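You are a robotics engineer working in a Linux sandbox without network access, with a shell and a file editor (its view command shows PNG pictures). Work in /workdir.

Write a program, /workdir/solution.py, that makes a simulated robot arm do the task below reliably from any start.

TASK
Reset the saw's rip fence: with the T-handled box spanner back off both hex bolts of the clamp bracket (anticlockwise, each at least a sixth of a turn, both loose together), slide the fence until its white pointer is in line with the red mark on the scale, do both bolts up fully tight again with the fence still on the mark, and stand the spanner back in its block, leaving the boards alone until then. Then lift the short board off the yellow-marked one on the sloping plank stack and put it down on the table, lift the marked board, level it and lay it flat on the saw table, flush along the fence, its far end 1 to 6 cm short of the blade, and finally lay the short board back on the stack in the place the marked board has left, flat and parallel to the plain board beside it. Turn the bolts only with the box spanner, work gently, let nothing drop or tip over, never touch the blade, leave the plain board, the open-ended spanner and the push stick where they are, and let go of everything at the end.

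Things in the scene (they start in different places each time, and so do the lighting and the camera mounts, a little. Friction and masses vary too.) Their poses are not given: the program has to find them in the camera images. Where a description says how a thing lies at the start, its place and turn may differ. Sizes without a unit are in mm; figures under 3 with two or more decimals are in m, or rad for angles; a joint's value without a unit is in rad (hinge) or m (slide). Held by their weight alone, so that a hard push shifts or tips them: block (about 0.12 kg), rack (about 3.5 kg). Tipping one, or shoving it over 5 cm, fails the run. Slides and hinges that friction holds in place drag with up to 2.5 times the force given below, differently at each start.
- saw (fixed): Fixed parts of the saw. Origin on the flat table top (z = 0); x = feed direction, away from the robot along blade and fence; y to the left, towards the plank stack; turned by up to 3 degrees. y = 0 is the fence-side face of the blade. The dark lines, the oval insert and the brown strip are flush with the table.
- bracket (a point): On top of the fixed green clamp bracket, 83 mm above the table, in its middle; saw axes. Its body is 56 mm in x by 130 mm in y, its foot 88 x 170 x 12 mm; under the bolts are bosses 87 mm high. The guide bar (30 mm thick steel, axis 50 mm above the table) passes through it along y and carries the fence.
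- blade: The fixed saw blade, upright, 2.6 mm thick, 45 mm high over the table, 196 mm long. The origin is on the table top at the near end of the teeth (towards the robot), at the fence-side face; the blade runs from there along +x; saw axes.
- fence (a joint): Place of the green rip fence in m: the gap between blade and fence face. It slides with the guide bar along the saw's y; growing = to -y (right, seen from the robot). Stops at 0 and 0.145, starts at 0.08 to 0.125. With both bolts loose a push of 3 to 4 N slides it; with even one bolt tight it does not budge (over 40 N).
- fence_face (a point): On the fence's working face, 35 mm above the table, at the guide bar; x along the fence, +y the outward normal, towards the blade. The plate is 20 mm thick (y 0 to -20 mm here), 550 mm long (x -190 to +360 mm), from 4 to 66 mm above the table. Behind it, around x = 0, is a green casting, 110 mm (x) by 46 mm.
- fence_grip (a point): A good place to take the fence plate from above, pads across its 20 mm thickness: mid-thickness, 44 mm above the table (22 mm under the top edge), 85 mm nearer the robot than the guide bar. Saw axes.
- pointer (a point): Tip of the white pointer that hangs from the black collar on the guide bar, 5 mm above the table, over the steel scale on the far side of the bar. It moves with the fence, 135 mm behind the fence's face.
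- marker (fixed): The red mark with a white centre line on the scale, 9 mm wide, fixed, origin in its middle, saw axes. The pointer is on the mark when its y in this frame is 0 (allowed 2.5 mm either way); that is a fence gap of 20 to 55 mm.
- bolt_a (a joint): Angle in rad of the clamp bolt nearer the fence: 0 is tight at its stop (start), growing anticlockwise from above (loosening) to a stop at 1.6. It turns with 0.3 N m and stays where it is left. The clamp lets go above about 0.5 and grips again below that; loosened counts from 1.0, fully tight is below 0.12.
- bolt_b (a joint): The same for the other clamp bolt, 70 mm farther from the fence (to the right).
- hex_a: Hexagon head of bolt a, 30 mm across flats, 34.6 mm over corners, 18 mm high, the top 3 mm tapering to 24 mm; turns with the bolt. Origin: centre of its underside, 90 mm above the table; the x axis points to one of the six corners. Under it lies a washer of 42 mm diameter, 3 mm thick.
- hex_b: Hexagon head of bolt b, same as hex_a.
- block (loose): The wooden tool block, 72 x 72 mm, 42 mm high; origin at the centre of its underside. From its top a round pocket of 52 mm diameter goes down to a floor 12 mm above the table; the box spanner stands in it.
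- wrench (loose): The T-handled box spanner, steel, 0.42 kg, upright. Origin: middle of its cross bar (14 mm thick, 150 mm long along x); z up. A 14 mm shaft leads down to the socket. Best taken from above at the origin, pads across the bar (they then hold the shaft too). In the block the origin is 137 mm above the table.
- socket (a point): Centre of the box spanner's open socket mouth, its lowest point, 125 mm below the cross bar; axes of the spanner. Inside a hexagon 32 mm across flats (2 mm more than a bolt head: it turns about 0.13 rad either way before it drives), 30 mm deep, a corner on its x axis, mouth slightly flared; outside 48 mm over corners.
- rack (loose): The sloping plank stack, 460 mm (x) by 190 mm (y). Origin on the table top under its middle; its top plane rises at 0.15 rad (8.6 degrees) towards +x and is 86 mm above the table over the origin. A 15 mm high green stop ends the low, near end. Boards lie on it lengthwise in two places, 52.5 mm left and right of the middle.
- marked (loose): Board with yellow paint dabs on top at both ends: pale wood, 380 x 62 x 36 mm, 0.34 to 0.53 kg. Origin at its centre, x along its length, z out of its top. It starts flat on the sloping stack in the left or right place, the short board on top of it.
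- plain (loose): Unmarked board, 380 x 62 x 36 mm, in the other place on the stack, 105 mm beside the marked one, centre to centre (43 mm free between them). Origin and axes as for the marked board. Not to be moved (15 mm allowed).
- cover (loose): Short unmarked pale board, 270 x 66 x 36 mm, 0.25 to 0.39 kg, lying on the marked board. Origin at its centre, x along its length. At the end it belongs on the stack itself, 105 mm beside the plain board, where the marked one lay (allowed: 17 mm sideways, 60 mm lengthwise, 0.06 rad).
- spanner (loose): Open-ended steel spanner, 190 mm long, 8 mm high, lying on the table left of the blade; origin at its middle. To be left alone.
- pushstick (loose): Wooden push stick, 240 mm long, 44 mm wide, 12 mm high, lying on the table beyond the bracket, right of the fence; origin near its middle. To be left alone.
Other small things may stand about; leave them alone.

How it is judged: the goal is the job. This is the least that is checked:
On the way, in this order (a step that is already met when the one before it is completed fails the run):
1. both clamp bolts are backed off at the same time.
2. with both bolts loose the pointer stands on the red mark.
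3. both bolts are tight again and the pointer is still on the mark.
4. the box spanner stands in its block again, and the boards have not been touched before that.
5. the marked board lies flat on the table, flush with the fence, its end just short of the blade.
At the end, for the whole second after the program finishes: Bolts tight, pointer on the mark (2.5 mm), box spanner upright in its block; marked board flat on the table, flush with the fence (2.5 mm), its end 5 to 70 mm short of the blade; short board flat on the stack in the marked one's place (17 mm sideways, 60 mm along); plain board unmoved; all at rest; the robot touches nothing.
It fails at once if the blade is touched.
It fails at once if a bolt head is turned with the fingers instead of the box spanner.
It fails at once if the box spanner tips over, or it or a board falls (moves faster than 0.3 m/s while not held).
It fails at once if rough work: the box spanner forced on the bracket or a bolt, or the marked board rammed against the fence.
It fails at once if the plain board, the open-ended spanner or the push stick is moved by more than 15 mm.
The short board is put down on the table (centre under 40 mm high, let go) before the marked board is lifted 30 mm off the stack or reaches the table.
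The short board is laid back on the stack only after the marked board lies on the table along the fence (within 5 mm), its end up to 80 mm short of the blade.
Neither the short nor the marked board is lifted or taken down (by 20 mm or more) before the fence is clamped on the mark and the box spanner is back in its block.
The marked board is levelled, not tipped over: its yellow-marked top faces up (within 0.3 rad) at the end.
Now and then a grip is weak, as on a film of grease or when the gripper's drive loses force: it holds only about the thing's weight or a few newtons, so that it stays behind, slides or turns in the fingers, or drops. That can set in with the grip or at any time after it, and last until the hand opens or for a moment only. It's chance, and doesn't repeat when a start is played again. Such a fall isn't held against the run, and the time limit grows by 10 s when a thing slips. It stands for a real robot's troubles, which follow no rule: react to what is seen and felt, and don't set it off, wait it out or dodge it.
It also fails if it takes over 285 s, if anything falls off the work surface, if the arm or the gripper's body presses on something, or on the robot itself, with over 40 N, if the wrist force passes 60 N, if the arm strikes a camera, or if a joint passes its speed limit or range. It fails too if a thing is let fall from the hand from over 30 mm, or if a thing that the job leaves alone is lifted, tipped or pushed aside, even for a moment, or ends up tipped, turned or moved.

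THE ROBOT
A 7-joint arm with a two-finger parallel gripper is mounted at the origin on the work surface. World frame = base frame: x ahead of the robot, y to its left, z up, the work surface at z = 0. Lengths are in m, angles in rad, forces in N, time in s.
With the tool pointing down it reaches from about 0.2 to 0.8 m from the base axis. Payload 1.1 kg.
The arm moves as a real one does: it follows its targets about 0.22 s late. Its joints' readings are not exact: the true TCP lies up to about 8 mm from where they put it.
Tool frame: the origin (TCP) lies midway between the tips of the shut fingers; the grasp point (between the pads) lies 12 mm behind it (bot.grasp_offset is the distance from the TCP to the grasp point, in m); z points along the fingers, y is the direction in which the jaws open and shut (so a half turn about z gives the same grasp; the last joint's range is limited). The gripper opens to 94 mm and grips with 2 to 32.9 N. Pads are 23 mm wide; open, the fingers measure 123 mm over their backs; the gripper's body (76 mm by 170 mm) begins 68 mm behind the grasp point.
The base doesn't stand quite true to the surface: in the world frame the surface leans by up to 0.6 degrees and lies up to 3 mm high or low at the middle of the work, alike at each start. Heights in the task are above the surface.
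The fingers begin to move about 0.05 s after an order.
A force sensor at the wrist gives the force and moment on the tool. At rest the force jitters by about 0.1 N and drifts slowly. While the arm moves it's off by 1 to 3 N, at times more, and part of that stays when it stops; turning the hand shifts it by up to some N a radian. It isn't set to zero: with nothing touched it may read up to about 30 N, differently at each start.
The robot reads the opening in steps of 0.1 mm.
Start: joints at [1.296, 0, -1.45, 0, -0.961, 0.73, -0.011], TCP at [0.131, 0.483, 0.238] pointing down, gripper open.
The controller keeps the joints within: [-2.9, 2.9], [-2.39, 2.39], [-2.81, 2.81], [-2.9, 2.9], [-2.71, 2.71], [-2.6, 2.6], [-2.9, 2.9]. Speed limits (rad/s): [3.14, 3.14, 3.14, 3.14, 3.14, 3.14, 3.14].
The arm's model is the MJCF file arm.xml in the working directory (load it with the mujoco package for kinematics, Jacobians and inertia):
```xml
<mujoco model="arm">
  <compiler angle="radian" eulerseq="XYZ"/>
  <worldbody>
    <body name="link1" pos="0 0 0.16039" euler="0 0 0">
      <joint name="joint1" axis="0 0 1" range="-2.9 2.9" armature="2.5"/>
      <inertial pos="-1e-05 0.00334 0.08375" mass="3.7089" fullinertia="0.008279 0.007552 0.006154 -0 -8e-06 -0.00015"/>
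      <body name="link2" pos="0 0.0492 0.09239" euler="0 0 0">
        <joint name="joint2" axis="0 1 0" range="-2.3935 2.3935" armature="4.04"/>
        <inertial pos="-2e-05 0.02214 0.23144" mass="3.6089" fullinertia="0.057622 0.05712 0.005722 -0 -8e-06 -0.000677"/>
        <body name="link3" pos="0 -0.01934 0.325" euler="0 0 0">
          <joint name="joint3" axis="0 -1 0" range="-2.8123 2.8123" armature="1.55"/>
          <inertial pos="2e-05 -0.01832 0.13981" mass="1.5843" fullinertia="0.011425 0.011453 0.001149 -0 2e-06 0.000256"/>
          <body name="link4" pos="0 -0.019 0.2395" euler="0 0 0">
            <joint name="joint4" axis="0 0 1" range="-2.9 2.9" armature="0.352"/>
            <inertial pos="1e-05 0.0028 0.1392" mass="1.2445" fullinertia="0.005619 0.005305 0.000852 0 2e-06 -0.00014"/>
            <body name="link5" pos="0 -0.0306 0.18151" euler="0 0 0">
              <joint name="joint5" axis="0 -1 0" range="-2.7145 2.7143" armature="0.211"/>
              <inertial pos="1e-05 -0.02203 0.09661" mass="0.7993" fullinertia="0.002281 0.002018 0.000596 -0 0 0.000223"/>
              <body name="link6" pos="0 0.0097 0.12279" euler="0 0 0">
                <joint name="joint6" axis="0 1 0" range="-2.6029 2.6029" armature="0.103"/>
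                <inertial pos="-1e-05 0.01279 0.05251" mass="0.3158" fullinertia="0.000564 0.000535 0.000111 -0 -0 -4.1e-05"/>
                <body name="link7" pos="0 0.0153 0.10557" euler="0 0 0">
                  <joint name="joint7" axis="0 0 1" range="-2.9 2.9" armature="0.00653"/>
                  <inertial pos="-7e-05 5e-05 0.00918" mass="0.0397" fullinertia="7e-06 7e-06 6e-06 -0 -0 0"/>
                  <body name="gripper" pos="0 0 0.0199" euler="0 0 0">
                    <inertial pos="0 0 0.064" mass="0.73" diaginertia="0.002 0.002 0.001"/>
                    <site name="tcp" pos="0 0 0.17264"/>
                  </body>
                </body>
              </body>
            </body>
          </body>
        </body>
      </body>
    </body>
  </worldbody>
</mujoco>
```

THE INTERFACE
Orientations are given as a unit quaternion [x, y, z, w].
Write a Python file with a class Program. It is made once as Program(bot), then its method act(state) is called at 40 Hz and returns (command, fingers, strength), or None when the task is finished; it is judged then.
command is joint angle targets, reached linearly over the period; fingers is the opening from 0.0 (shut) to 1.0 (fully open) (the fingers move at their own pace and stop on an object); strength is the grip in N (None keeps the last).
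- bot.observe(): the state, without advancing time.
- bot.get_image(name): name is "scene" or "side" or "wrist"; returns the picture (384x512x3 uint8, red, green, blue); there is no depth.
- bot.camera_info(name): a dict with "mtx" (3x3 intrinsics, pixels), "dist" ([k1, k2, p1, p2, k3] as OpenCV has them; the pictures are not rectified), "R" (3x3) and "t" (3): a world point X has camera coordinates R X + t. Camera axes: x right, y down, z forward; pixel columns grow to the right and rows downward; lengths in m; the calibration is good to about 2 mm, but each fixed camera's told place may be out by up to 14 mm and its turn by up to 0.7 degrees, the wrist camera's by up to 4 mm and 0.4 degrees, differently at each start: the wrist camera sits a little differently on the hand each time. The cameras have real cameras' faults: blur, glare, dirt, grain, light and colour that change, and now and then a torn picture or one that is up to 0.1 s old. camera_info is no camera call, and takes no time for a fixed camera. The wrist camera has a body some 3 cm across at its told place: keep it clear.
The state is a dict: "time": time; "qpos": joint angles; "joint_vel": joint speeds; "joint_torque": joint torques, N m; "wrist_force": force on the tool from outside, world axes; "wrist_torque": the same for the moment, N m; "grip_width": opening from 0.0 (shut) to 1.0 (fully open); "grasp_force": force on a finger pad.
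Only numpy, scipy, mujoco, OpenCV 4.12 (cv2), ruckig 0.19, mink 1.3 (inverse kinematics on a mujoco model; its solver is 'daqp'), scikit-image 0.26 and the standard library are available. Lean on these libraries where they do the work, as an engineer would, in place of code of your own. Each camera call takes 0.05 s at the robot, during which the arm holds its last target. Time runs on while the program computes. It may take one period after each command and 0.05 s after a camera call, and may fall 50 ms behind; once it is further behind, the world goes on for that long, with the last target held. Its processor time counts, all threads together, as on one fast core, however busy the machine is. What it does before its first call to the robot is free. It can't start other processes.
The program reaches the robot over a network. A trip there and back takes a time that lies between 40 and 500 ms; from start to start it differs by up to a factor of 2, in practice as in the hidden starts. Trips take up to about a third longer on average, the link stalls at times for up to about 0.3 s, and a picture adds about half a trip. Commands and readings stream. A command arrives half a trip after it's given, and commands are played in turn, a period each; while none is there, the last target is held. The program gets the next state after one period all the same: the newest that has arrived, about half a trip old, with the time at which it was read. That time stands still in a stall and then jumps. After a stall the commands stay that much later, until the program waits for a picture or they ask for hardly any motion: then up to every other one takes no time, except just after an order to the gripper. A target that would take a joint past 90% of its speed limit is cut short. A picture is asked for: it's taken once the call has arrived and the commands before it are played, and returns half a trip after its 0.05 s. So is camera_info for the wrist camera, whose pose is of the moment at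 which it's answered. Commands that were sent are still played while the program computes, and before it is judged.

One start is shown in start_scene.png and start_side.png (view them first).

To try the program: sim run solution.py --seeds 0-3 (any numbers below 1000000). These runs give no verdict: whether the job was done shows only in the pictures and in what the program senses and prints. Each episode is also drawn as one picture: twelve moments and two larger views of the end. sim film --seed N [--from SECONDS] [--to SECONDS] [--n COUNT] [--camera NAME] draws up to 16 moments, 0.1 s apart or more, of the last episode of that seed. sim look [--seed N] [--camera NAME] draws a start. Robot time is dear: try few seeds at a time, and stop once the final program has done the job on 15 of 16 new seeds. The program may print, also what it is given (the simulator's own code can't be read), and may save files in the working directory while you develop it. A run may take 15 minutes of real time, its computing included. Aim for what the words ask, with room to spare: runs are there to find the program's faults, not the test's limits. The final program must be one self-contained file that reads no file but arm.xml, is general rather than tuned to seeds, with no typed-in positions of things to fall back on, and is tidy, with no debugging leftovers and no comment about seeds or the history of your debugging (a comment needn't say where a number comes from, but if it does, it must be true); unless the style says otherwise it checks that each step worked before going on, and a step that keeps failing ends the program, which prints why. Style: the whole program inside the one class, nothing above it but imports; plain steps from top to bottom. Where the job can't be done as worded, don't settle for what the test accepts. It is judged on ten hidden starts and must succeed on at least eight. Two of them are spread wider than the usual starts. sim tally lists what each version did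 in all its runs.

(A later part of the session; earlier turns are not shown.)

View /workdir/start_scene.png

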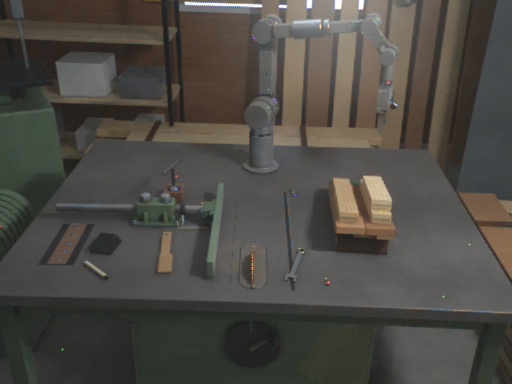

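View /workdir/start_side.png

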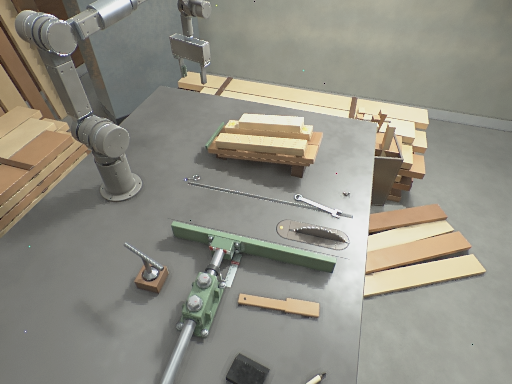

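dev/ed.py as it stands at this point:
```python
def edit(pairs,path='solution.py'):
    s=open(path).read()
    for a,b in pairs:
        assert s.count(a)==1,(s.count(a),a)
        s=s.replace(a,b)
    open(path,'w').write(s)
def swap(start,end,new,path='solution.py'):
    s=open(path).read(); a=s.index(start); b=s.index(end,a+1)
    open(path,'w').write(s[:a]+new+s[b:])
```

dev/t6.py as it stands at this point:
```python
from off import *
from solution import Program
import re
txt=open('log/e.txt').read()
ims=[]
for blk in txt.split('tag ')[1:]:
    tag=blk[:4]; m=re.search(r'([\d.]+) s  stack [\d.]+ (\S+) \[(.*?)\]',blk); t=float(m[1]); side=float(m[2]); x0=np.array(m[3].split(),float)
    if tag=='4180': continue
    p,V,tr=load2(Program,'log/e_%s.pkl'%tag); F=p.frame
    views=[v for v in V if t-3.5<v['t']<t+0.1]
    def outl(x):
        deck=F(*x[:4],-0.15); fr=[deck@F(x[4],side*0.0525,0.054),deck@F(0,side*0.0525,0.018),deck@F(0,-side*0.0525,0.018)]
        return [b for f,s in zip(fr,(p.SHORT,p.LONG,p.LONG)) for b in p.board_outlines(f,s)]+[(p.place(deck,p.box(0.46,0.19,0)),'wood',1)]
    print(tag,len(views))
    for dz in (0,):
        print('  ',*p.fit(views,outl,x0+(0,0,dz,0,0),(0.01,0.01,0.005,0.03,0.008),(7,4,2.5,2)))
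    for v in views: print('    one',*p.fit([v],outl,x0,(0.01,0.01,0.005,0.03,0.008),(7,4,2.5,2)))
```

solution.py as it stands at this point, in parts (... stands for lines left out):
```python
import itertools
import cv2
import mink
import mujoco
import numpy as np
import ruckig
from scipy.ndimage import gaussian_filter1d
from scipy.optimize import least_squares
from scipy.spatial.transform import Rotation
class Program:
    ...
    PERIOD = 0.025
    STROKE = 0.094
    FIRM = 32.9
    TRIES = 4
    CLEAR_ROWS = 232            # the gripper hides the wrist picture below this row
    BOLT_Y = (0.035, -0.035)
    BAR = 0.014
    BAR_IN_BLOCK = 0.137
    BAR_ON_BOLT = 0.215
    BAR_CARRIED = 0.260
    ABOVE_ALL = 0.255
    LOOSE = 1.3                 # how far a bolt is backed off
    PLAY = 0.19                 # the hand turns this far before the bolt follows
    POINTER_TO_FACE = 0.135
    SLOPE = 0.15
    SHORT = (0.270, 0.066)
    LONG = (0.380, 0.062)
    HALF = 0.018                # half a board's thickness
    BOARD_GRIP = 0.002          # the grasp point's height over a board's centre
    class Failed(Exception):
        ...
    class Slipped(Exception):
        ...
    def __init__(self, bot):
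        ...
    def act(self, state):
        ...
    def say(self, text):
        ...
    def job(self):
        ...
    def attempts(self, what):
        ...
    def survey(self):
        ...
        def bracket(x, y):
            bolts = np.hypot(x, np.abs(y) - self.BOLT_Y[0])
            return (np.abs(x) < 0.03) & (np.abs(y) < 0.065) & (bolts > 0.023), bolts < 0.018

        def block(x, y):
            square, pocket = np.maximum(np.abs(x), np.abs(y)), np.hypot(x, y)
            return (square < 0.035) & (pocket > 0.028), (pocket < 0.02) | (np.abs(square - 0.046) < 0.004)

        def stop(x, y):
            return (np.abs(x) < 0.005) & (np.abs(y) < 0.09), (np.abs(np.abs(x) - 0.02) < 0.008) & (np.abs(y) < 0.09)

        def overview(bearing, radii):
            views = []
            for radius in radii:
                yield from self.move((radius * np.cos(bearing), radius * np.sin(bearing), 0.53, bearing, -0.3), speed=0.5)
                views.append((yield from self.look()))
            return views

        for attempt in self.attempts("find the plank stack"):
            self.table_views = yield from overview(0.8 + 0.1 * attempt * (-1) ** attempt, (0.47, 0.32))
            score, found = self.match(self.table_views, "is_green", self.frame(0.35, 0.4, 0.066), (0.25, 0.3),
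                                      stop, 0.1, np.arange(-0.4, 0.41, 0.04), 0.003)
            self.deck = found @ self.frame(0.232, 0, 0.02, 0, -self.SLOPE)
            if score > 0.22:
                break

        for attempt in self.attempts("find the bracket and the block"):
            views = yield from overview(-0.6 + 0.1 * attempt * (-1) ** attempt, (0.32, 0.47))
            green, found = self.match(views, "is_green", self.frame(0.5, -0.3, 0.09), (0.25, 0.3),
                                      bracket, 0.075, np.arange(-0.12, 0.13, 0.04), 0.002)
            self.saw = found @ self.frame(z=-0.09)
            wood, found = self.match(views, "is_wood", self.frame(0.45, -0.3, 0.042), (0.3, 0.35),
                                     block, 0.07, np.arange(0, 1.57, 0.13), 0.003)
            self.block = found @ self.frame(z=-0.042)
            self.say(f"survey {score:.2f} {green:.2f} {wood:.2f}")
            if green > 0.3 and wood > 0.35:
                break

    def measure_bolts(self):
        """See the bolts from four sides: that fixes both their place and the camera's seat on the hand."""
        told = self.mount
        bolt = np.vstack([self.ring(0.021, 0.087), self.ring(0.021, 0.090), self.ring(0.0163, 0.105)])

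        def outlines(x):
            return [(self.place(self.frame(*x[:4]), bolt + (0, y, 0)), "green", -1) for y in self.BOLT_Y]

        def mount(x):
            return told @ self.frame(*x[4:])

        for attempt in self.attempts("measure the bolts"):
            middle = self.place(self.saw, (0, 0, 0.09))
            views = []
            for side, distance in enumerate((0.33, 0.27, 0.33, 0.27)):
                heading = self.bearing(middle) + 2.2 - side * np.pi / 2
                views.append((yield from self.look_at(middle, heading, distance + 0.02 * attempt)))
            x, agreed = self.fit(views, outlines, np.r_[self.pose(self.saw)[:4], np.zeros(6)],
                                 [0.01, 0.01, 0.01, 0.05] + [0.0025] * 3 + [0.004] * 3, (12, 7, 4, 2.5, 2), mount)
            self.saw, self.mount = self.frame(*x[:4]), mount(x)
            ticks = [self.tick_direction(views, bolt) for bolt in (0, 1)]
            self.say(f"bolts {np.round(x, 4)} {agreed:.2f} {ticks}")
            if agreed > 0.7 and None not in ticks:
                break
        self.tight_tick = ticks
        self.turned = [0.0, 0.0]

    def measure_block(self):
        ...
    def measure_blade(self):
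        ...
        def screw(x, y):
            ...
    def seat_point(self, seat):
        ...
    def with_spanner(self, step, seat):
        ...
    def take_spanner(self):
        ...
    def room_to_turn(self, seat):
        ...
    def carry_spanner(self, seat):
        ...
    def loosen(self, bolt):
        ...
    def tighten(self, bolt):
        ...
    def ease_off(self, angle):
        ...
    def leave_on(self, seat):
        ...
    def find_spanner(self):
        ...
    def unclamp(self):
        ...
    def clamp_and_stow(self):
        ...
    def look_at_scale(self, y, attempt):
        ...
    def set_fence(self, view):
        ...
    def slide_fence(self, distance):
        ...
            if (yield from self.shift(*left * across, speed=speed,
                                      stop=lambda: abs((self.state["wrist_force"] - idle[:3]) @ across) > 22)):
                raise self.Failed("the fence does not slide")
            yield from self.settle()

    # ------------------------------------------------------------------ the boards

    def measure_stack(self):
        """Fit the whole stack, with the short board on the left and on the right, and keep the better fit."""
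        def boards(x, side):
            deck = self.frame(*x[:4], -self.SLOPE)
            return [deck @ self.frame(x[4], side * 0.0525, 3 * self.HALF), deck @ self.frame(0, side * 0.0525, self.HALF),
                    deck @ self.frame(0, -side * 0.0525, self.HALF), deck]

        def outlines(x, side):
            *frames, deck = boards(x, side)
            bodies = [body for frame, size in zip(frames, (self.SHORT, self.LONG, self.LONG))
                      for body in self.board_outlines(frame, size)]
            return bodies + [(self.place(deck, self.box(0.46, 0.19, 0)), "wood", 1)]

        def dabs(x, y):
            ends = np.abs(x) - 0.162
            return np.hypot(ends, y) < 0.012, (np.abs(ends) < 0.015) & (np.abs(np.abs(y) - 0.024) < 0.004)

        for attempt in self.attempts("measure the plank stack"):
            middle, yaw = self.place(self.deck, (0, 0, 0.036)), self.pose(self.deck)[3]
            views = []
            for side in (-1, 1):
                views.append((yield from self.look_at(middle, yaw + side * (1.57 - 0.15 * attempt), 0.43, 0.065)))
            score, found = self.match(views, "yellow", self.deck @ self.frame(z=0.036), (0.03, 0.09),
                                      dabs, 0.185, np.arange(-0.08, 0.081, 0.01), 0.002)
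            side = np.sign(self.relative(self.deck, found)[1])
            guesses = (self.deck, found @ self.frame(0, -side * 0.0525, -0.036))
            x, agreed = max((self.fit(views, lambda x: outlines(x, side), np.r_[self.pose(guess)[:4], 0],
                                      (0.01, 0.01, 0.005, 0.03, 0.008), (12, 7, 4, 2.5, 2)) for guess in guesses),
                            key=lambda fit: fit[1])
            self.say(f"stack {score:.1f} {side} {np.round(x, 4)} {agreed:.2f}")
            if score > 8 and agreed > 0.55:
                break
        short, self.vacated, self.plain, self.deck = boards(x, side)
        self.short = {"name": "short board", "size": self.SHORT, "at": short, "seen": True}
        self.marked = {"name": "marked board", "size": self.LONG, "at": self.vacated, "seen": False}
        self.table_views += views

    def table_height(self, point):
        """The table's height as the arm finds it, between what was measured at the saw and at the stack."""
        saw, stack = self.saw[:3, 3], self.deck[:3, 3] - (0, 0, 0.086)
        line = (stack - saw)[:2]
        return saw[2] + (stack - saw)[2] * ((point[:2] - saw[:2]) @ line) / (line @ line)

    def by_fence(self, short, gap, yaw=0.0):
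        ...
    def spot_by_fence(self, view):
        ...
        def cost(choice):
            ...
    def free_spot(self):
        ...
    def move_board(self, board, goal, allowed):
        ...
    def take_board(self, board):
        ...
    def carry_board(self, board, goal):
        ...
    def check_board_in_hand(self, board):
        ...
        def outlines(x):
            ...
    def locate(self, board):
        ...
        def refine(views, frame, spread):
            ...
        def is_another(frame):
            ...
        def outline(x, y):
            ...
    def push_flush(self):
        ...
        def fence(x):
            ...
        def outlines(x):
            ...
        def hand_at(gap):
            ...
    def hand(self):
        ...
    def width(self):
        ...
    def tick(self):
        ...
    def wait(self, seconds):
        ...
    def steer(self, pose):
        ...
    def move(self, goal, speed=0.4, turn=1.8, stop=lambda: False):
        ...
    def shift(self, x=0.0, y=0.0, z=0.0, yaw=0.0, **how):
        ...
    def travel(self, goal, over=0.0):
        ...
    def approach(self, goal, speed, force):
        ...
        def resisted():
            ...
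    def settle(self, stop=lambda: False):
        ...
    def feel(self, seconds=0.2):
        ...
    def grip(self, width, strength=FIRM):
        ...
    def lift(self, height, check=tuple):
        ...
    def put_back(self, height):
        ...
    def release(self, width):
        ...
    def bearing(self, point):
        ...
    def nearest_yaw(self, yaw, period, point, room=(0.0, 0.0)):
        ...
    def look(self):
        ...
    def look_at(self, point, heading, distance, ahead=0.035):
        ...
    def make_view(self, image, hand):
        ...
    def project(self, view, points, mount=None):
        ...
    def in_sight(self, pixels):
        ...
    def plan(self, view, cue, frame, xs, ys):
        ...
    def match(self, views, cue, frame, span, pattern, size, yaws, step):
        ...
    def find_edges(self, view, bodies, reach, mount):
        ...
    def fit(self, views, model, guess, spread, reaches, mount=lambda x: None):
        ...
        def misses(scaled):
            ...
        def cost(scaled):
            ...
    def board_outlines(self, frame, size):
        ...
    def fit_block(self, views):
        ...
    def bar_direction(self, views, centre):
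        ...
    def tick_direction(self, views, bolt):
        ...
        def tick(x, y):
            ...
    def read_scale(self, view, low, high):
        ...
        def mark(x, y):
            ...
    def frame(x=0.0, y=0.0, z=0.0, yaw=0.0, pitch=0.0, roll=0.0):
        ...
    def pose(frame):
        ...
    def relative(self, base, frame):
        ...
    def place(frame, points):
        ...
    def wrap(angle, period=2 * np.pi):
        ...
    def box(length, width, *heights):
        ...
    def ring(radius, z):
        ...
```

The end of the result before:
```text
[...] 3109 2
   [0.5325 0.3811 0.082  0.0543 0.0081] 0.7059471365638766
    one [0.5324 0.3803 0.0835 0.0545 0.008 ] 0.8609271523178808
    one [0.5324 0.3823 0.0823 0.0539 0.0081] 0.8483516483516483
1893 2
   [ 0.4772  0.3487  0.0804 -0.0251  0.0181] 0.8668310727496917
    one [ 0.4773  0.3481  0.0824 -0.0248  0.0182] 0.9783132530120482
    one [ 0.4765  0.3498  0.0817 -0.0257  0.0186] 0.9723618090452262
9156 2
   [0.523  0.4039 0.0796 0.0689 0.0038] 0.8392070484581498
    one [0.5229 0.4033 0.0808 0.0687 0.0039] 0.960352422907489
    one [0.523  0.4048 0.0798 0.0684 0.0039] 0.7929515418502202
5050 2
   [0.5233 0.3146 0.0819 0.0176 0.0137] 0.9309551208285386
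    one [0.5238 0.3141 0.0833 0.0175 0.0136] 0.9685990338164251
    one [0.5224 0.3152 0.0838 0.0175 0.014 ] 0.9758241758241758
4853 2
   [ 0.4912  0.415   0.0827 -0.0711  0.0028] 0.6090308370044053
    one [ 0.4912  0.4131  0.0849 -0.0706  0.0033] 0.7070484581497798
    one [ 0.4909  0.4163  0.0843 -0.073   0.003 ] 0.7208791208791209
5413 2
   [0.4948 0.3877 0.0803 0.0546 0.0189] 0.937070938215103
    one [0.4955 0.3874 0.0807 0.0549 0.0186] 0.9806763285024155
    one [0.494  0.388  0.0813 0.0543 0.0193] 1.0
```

```bash
cd /workdir; python - <<'E'
s=open('dev/t6.py').read()
s=s[:s.index("    def outl")]+'''    def outl(x):
        deck=F(*x[:4],-0.15+x[5],x[6]); fr=[deck@F(x[4],side*0.0525+x[7],0.054,x[8]),deck@F(0,side*0.0525,0.018),deck@F(0,-side*0.0525,0.018)]
        return [b for f,s in zip(fr,(p.SHORT,p.LONG,p.LONG)) for b in p.board_outlines(f,s)]+[(p.place(deck,p.box(0.46,0.19,0)),'wood',1)]
    x,q=p.fit(views,outl,np.r_[x0,0,0,0,0],(0.01,0.01,0.005,0.03,0.008,0.005,0.005,0.002,0.005),(7,4,2.5,2)); print(tag,x,q)
    if tag in('4853','3109'): ims+=[draw(p,v,outl(x),2.5,(1000,480)) for v in views]
sheet(ims,'pics/s.png',2)
'''
open('dev/t6.py','w').write(s)
E
python dev/t6.py
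```

View /workdir/pics/s.png

```text
7666 [ 0.5249  0.386   0.0803 -0.0495  0.0045 -0.0009 -0.0001 -0.0002 -0.0008] 0.9812981298129813
3109 [ 0.5327  0.3822  0.0801  0.0537  0.0078  0.0024  0.0009 -0.0021 -0.    ] 0.8965896589658966
1893 [ 0.4775  0.3491  0.0792 -0.0255  0.0179  0.     -0.0077 -0.0016  0.    ] 0.9247842170160296
9156 [ 0.523   0.4046  0.0784  0.0682  0.0039 -0.0013 -0.003  -0.0017 -0.0003] 0.9252747252747253
5050 [ 0.5236  0.3146  0.0817  0.0174  0.0135  0.0024 -0.0037 -0.0005  0.    ] 0.9217491369390104
4853 [ 0.4914  0.4138  0.08   -0.0691  0.0025 -0.0017 -0.      0.003  -0.0026] 0.8655172413793103
5413 [ 0.4948  0.3876  0.0802  0.0547  0.0189 -0.0005 -0.0013 -0.      0.    ] 0.9365079365079365
```

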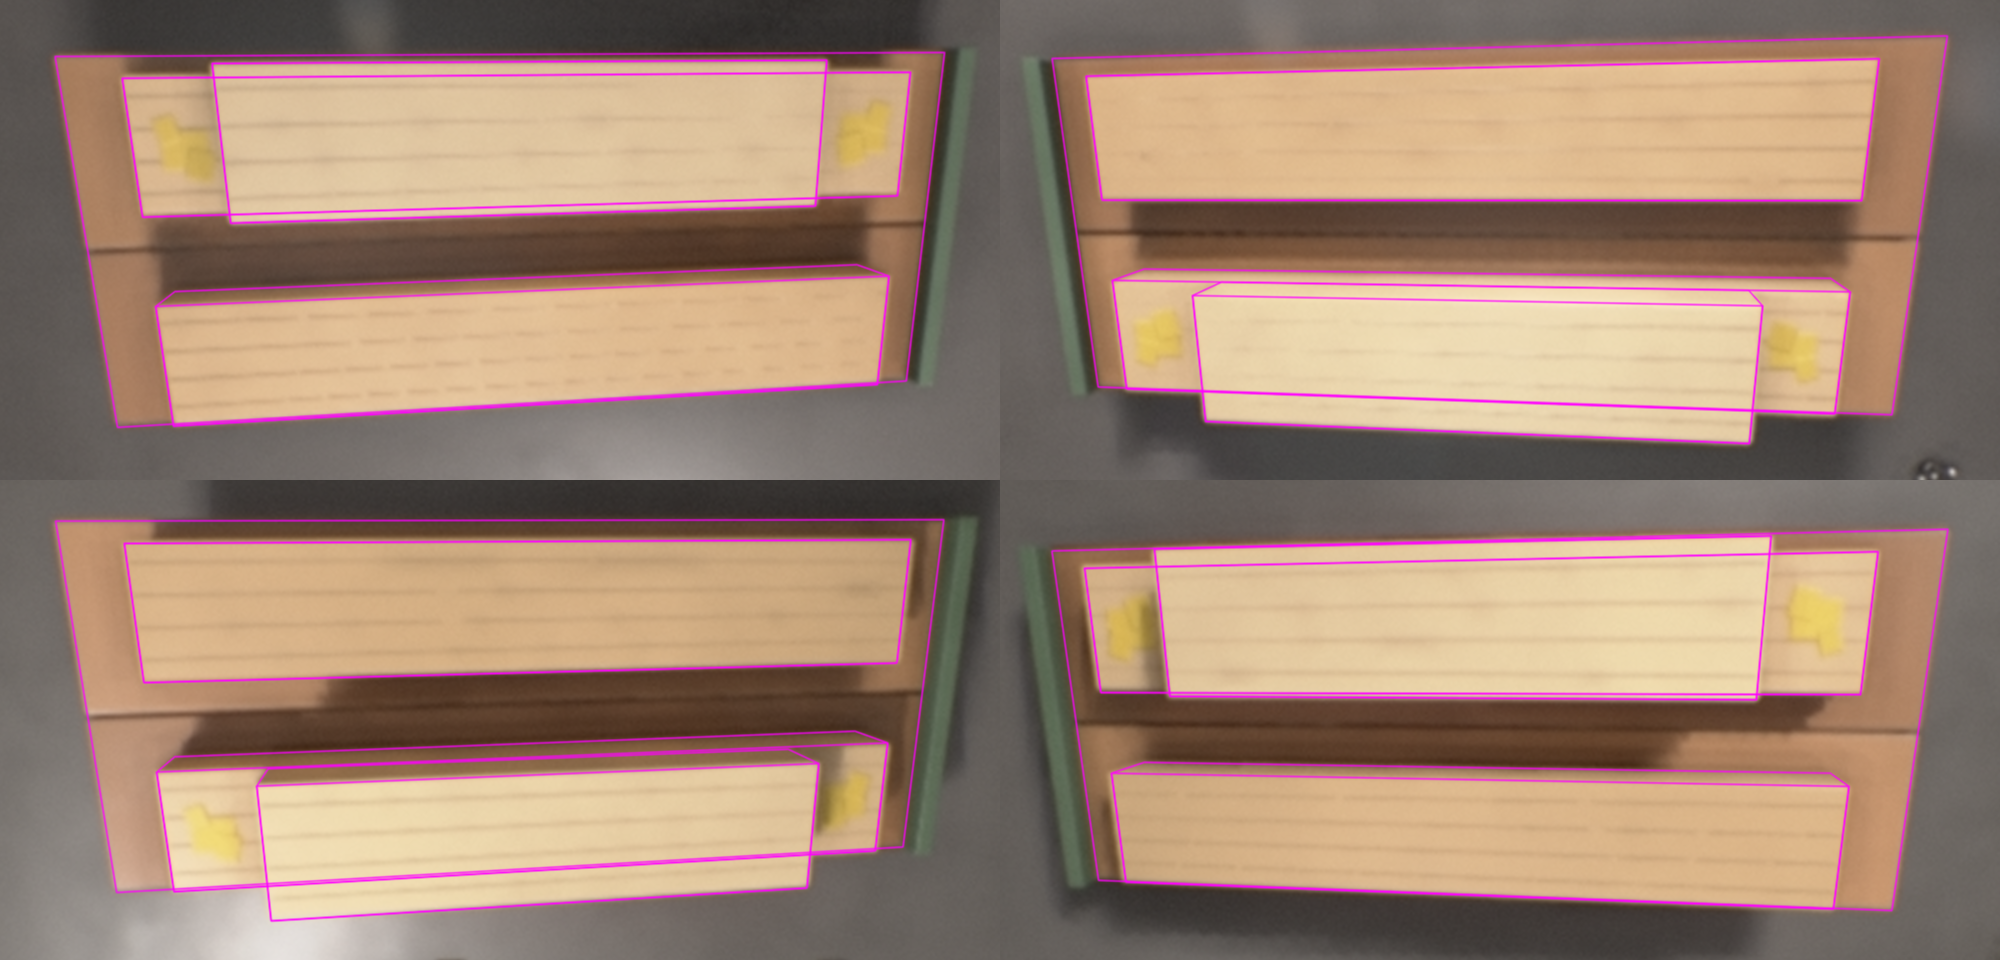

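```bash
cd /workdir; python - <<'E'
import sys; sys.path.insert(0,'dev')
from ed import *
swap("    def measure_stack(","    def table_height(",'''    def measure_stack(self):
        """Tell by the yellow dabs on which side the marked board lies, and fit the stack with its three boards."""
        def frames(x):
            deck = self.frame(*x[:4], -self.SLOPE)
            marked, plain = (deck @ self.frame(0, y, self.HALF) for y in (side * 0.0525, -side * 0.0525))
            return marked @ self.frame(*x[4:], 2 * self.HALF), marked, plain, deck

        def outlines(x):
            short, marked, plain, deck = frames(x)
            return (self.board_outlines(short, self.SHORT) + self.board_outlines(marked, self.LONG)
                    + self.board_outlines(plain, self.LONG) + [(self.place(deck, self.box(0.46, 0.19, 0)), "wood", 1)])

        def dabs(x, y):
            ends = np.abs(x) - 0.162
            return np.hypot(ends, y) < 0.012, (np.abs(ends) < 0.015) & (np.abs(np.abs(y) - 0.024) < 0.004)

        for attempt in self.attempts("measure the plank stack"):
            middle, yaw = self.place(self.deck, (0, 0, 0.036)), self.pose(self.deck)[3]
            views = []
            for turn in (-1, 1):
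                views.append((yield from self.look_at(middle, yaw + turn * (1.57 - 0.1 * attempt), 0.43, 0.065)))
            self.find_stack(views)
            score, found = self.match(views, "yellow", self.deck @ self.frame(z=0.036), (0.03, 0.09),
                                      dabs, 0.185, np.arange(-0.08, 0.081, 0.01), 0.002)
            side = np.sign(self.relative(self.deck, found)[1])
            guesses = (self.deck, found @ self.frame(0, -side * 0.0525, -0.036))
            x, agreed = max((self.fit(views, outlines, np.r_[self.pose(guess)[:4], 0, 0],
                                      (0.01, 0.01, 0.005, 0.03, 0.012, 0.003), (12, 7, 4, 2.5, 2)) for guess in guesses),
                            key=lambda fit: fit[1])
            self.say(f"stack {score:.1f} {side} {np.round(x, 4)} {agreed:.2f}")
            if score > 8 and agreed > 0.6:
                break
        short, self.vacated, self.plain, self.deck = frames(x)
        self.short = {"name": "short board", "size": self.SHORT, "at": short, "seen": True}
        self.marked = {"name": "marked board", "size": self.LONG, "at": self.vacated, "seen": False}
        self.table_views += views

''')
edit([
('''        def stop(x, y):
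            return (np.abs(x) < 0.005) & (np.abs(y) < 0.09), (np.abs(np.abs(x) - 0.02) < 0.008) & (np.abs(y) < 0.09)

''',''),
('''            score, found = self.match(self.table_views, "is_green", self.frame(0.35, 0.4, 0.066), (0.25, 0.3),
                                      stop, 0.1, np.arange(-0.4, 0.41, 0.04), 0.003)
            self.deck = found @ self.frame(0.232, 0, 0.02, 0, -self.SLOPE)
            if score > 0.22:
''','''            if self.find_stack(self.table_views):
'''),
("survey {score:.2f} ","survey "),
("    def measure_bolts(self):",'''    def find_stack(self, views):
        """Place the stack's sloping deck roughly by the green stop at its low end; tells whether that was seen."""
        def stop(x, y):
            return (np.abs(x) < 0.005) & (np.abs(y) < 0.09), (np.abs(np.abs(x) - 0.02) < 0.008) & (np.abs(y) < 0.09)

        score, found = self.match(views, "is_green", self.frame(0.35, 0.45, 0.063), (0.25, 0.27),
                                  stop, 0.1, np.arange(-0.4, 0.41, 0.025), 0.003)
        self.say(f"stop {score:.2f}")
        if score > 0.22:
            self.deck = found @ self.frame(0.232, 0, 0.02, 0, -self.SLOPE)
        return score > 0.22

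    def measure_bolts(self):'''),
])
E
cat > dev/inject.py <<'E'

_Plain=Program
class Program(_Plain):
    """dev only: injected grip faults. (method, nth call, delay, kind, duration)"""
    def __init__(s,bot):
        super().__init__(bot); s._plan=list(_PLANS[s._tag]); s._n={}; s._on=None
        for name in {p[0] for p in s._plan}:
            def wrap(f,name=name):
                def g(*a,**k):
                    s._n[name]=s._n.get(name,0)+1
                    for p in s._plan:
                        if p[0]==name and p[1]==s._n[name]: s._on=(s.state['time']+p[2],p[3],p[4]); s.say('INJECT armed %s'%(p,))
                    return f(*a,**k)
                return g
            setattr(s,name,wrap(getattr(s,name)))
    def act(s,st):
        out=super().act(st)
        if out and s._on and st['time']>s._on[0]:
            t0,kind,dur=s._on
            if s.opening>0 or st['time']>t0+dur: s._on=None
            elif kind=='weak': return out[0],out[1],2.0
            elif kind=='drop': return out[0],min(st['grip_width']+0.03,1),out[2]
        return out
E
cat > dev/goi.sh <<'E'
#!/bin/bash
cd /workdir; (cat solution.py; echo "_NAME='$1'"; echo "_PLANS=$3"; cat dev/logw.py dev/inject.py) > dev/_run.py; sim run dev/_run.py --seeds $2 > log/$1.txt
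E
chmod +x dev/goi.sh
dev/goi.sh f 9-11 "{'1893':[('lift',1,0.3,'weak',99),('loosen',2,1.0,'weak',99),('carry_board',2,3.0,'drop',0.25)],'4180':[('lift',2,0.0,'drop',0.25),('tighten',1,1.0,'weak',99),('carry_board',1,3.3,'drop',0.25)],'9156':[('carry_spanner',3,2.6,'drop',0.25),('carry_spanner',5,1.8,'weak',99),('carry_board',3,3.0,'drop',0.25)]}"; cat log/f.txt
```

```text
seed 9: ran (225.5 s, 1.64 s of it while the program computed)
  peaks (forces smoothed over 0.04 s; joint_speed as a share of its limit): {'wrist_N': 19.89, 'joint_speed': 0.77}
  printed:
    tag 1893
      3.9 s  stop 0.66
      8.0 s  survey 0.62 0.69
     18.9 s  bolts [ 0.5435 -0.3033 -0.0025  0.0139 -0.001   0.0005 -0.     -0.0007 -0.0028 -0.0015] 0.97 [0.38000000000000295, -0.2599999999999975]
     23.8 s  block [ 0.324  -0.3441 -0.0031  1.5665] 0.88
     23.8 s  bar 2.05 10.0 0.10
     28.8 s  INJECT armed ('lift', 1, 0.3, 'weak', 99)
     29.2 s  the box spanner slipped: the grip weakened
     35.1 s  block [ 0.3239 -0.3439 -0.0022  1.561 ] 0.87
     35.1 s  bar 1.98 9.2 0.10
     47.1 s  seat 0 touched False above 1.0
     51.5 s  bolt a backed off with 0.31 N m
     57.6 s  seat 1 touched False above 1.3
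     57.6 s  INJECT armed ('loosen', 2, 1.0, 'weak', 99)
     58.8 s  the box spanner slipped: the grip weakened
     58.9 s  it slid out on the way back: the fingers went to 17 mm
     62.3 s  bar 1.68 6.1 2.17
     70.6 s  bolt b backed off with 0.31 N m
     74.1 s  bolt a stands at 1.30 rad
     74.1 s  scale 0.46 100 0.1778 0.0975
     74.1 s  pointer -80.3 mm from the mark
     85.4 s  scale 0.87 99 0.1775 0.1780
     85.4 s  pointer +0.5 mm from the mark
     96.9 s  bolt b done up with 0.80 N m
    102.4 s  seat 0 touched False above 1.4
    109.8 s  bolt a done up with 0.70 N m
    117.0 s  seat block touched False above 0.9
    123.0 s  scale 0.80 95 0.1785 0.1788
    123.0 s  bolts at [-0.04  0.02] rad, pointer +0.3 mm from the mark
    126.1 s  blade 47.7 0.197
    131.5 s  stop 0.97
    131.5 s  stack 31.3 -1.0 [ 0.4775  0.3496  0.0796 -0.0253  0.0179 -0.0012] 0.87
    131.5 s  spot [ 0.329  0.559 -0.006] clutter 0.016
    138.3 s  in hand 0.0053 0.004 1.00
    145.8 s  down True -1.6
    150.6 s  locate [ 0.0001  0.0001  0.0012 -0.    ] 1.00
    150.6 s  the short board is in place: [ 0.0001  0.0001  0.0012 -0.    ]
    150.6 s  by fence 0.036 -0.04 0.64 7.63
    153.2 s  locate [-0.0002 -0.0019  0.0026  0.0002] 0.99
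    158.5 s  INJECT armed ('carry_board', 2, 3.0, 'drop', 0.25)
    160.4 s  in hand 0.0023 0.000 1.00
    161.8 s  the marked board slipped: the fingers went to 65 mm
    166.1 s  locate [ 0.006  -0.0056  0.0022  0.1129] 0.99
    171.5 s  the marked board slipped: the fingers closed to 68 mm
    176.3 s  locate [-0.0005 -0.0001  0.      0.0006] 0.97
    184.3 s  in hand -0.0001 0.019 1.00
    190.1 s  down True 5.0
    194.8 s  locate [-0.002  -0.0006  0.002   0.0006] 0.99
    194.8 s  the marked board is in place: [-0.002  -0.0006  0.002   0.0006]
    202.8 s  pushed 10.4
    205.6 s  the marked board lies -1.0 mm from the fence, 36 mm short of the blade 0.86
    213.7 s  in hand 0.0031 0.010 1.00
    219.7 s  down True 3.3
    224.2 s  locate [ 0.0017  0.0004  0.0024 -0.0006] 1.00
    224.2 s  the short board is in place: [ 0.0017  0.0004  0.0024 -0.0006]
    224.2 s  done
seed 10: ran (210.36 s, 1.9 s of it while the program computed)
  peaks (forces smoothed over 0.04 s; joint_speed as a share of its limit): {'wrist_N': 15.55, 'joint_speed': 0.79}
  printed:
    tag 4180
      4.0 s  stop 0.79
      8.2 s  survey 0.80 0.81
     19.0 s  bolts [ 0.5234 -0.3507 -0.005   0.0069  0.0026 -0.0015 -0.0008  0.0004  0.0018  0.0017] 1.00 [0.34000000000000297, -0.2599999999999975]
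     24.0 s  block [ 0.3848 -0.2245 -0.0054  1.6118] 0.82
     24.0 s  bar 2.04 8.2 0.54
     34.9 s  seat 0 touched False above 0.9
     39.1 s  bolt a backed off with 0.30 N m
     39.1 s  INJECT armed ('lift', 2, 0.0, 'drop', 0.25)
     39.3 s  the box spanner slipped: the grip weakened
     39.4 s  it slid out on the way back: the fingers went to 16 mm
     42.4 s  bar 1.85 7.3 1.69
     52.1 s  seat 1 touched False above 0.9
     56.3 s  bolt b backed off with 0.34 N m
     61.2 s  bolt a stands at 1.28 rad
     61.2 s  scale 0.72 82 0.1683 0.0988
     61.2 s  pointer -69.5 mm from the mark
     72.3 s  scale 0.56 75 0.1680 0.1685
     72.3 s  pointer +0.5 mm from the mark
     77.0 s  INJECT armed ('tighten', 1, 1.0, 'weak', 99)
     78.0 s  the box spanner slipped: the grip weakened
     81.4 s  bar 1.99 6.4 2.67
     91.4 s  bolt b done up with 1.01 N m
     96.9 s  seat 0 touched False above 1.5
    104.0 s  bolt a done up with 0.84 N m
    111.0 s  seat block touched False above 0.9
    116.9 s  scale 0.59 65 0.1685 0.1690
    116.9 s  bolts at [0.02 0.02] rad, pointer +0.5 mm from the mark
    120.2 s  blade 39.7 0.198
    125.3 s  stop 0.90
    125.3 s  stack 44.1 -1.0 [ 0.4466  0.3245  0.0777 -0.0193  0.0098 -0.0001] 0.96
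    125.3 s  spot [ 0.297  0.533 -0.008] clutter 0.021
    130.6 s  INJECT armed ('carry_board', 1, 3.3, 'drop', 0.25)
    132.3 s  in hand 0.0045 0.004 1.00
    134.1 s  the short board slipped: the fingers went to 69 mm
    138.7 s  locate [ 0.004  -0.003   0.0003 -0.1651] 1.00
    146.4 s  in hand 0.0031 0.006 1.00
    153.2 s  down True 0.4
    157.9 s  locate [ 0.      0.0006 -0.      0.0001] 1.00
    157.9 s  the short board is in place: [ 0.      0.0006 -0.      0.0001]
    157.9 s  by fence 0.036 -0.04 0.43 5.33
    160.5 s  locate [-0.0001 -0.0014  0.0015  0.0006] 0.99
    167.4 s  in hand 0.0029 0.006 1.00
    174.4 s  down True 0.9
    179.2 s  locate [ 0.0003 -0.0006  0.0011  0.0002] 1.00
    179.2 s  the marked board is in place: [ 0.0003 -0.0006  0.0011  0.0002]
    187.0 s  pushed 10.8
    189.8 s  the marked board lies -1.2 mm from the fence, 34 mm short of the blade 0.85
    198.1 s  in hand 0.0033 0.007 1.00
    204.5 s  down True 2.0
    209.0 s  locate [ 0.001   0.0008  0.0011 -0.0006] 0.99
    209.0 s  the short board is in place: [ 0.001   0.0008  0.0011 -0.0006]
    209.0 s  done
seed 11: ran (205.82 s, 2.38 s of it while the program computed)
  peaks (forces smoothed over 0.04 s; joint_speed as a share of its limit): {'wrist_N': 18.21, 'joint_speed': 0.78}
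  printed:
    tag 9156
      3.9 s  stop 0.80
      8.1 s  survey 0.76 0.75
     19.0 s  bolts [ 0.4689 -0.3885 -0.0053 -0.0561 -0.0008 -0.0023 -0.0011 -0.0014 -0.0041  0.0024] 1.00 [0.360000000000003, -0.23999999999999755]
     23.8 s  block [ 0.3295 -0.3359 -0.0057  1.5952] 0.87
     23.8 s  bar 2.01 10.8 0.27
     34.7 s  seat 0 touched False above 0.5
     38.9 s  bolt a backed off with 0.32 N m
     44.3 s  seat 1 touched False above 1.0
     48.6 s  bolt b backed off with 0.30 N m
     53.8 s  bolt a stands at 1.24 rad
     53.8 s  scale 0.65 113 0.1930 0.0927
     53.8 s  pointer -100.3 mm from the mark
     65.9 s  scale 0.65 106 0.1923 0.1933
     65.9 s  pointer +1.0 mm from the mark
     77.3 s  bolt b done up with 0.96 N m
     77.3 s  INJECT armed ('carry_spanner', 3, 2.6, 'drop', 0.25)
     80.2 s  the box spanner slipped: the fingers went to 16 mm
     83.2 s  bar 2.04 7.8 1.56
     93.7 s  bolt a done up with 0.96 N m
    100.8 s  seat block touched False above 0.8
    106.9 s  scale 0.53 92 0.1933 0.1943
    106.9 s  bolts at [-0.02 -0.02] rad, pointer +1.0 mm from the mark
    110.1 s  blade 53.1 0.197
    115.5 s  stop 1.00
    115.5 s  stack 49.6 -1.0 [ 0.5232  0.4046  0.0782  0.0679  0.0038 -0.0016] 0.92
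    115.5 s  spot [ 0.444  0.191 -0.008] clutter 0.041
    122.3 s  in hand 0.0041 0.006 1.00
    129.1 s  down True 0.9
    133.9 s  locate [-0.0003 -0.0002  0.002   0.0001] 1.00
    133.9 s  the short board is in place: [-0.0003 -0.0002  0.002   0.0001]
    133.9 s  by fence 0.036 0.0 0.00 0.00
    136.1 s  locate [-0.0008 -0.0013  0.0015  0.0009] 0.98
    143.2 s  in hand 0.0025 0.007 1.00
    150.7 s  down True 1.7
    155.7 s  locate [ 0.0001 -0.0007  0.0014 -0.0001] 1.00
    155.7 s  the marked board is in place: [ 0.0001 -0.0007  0.0014 -0.0001]
    164.1 s  pushed 10.5
    167.0 s  the marked board lies -1.2 mm from the fence, 35 mm short of the blade 0.85
    172.4 s  INJECT armed ('carry_board', 3, 3.0, 'drop', 0.25)
    174.7 s  in hand 0.0021 -0.006 0.91
    175.6 s  the short board slipped: the fingers went to 69 mm
    180.1 s  locate [ 0.0036  0.0184  0.0013 -0.0553] 0.61
    185.6 s  locate [-0.0011 -0.0006 -0.0003  0.0022 -0.0047 -0.0251] 0.88
    185.6 s  locate [-0.0035 -0.0006 -0.0026  0.0004  0.003  -0.0324] 0.90
    185.6 s  locate [-0.0241  0.0024 -0.0381  0.0005  0.0048 -0.0235] 0.89
    185.6 s  locate [ 0.0059  0.016  -0.0181 -0.0502 -0.088  -0.0483] 0.62
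    193.8 s  in hand 0.0031 0.015 1.00
    199.9 s  down True 0.4
    204.5 s  locate [-0.      0.0004  0.0012  0.0024] 0.99
    204.5 s  the short board is in place: [-0.      0.0004  0.0012  0.0024]
    204.5 s  done
seed 9 drawn, picture: /workdir/pics/film_35_9.png
seed 10 drawn, picture: /workdir/pics/film_35_10.png
seed 11 drawn, picture: /workdir/pics/film_35_11.png
3 run
```

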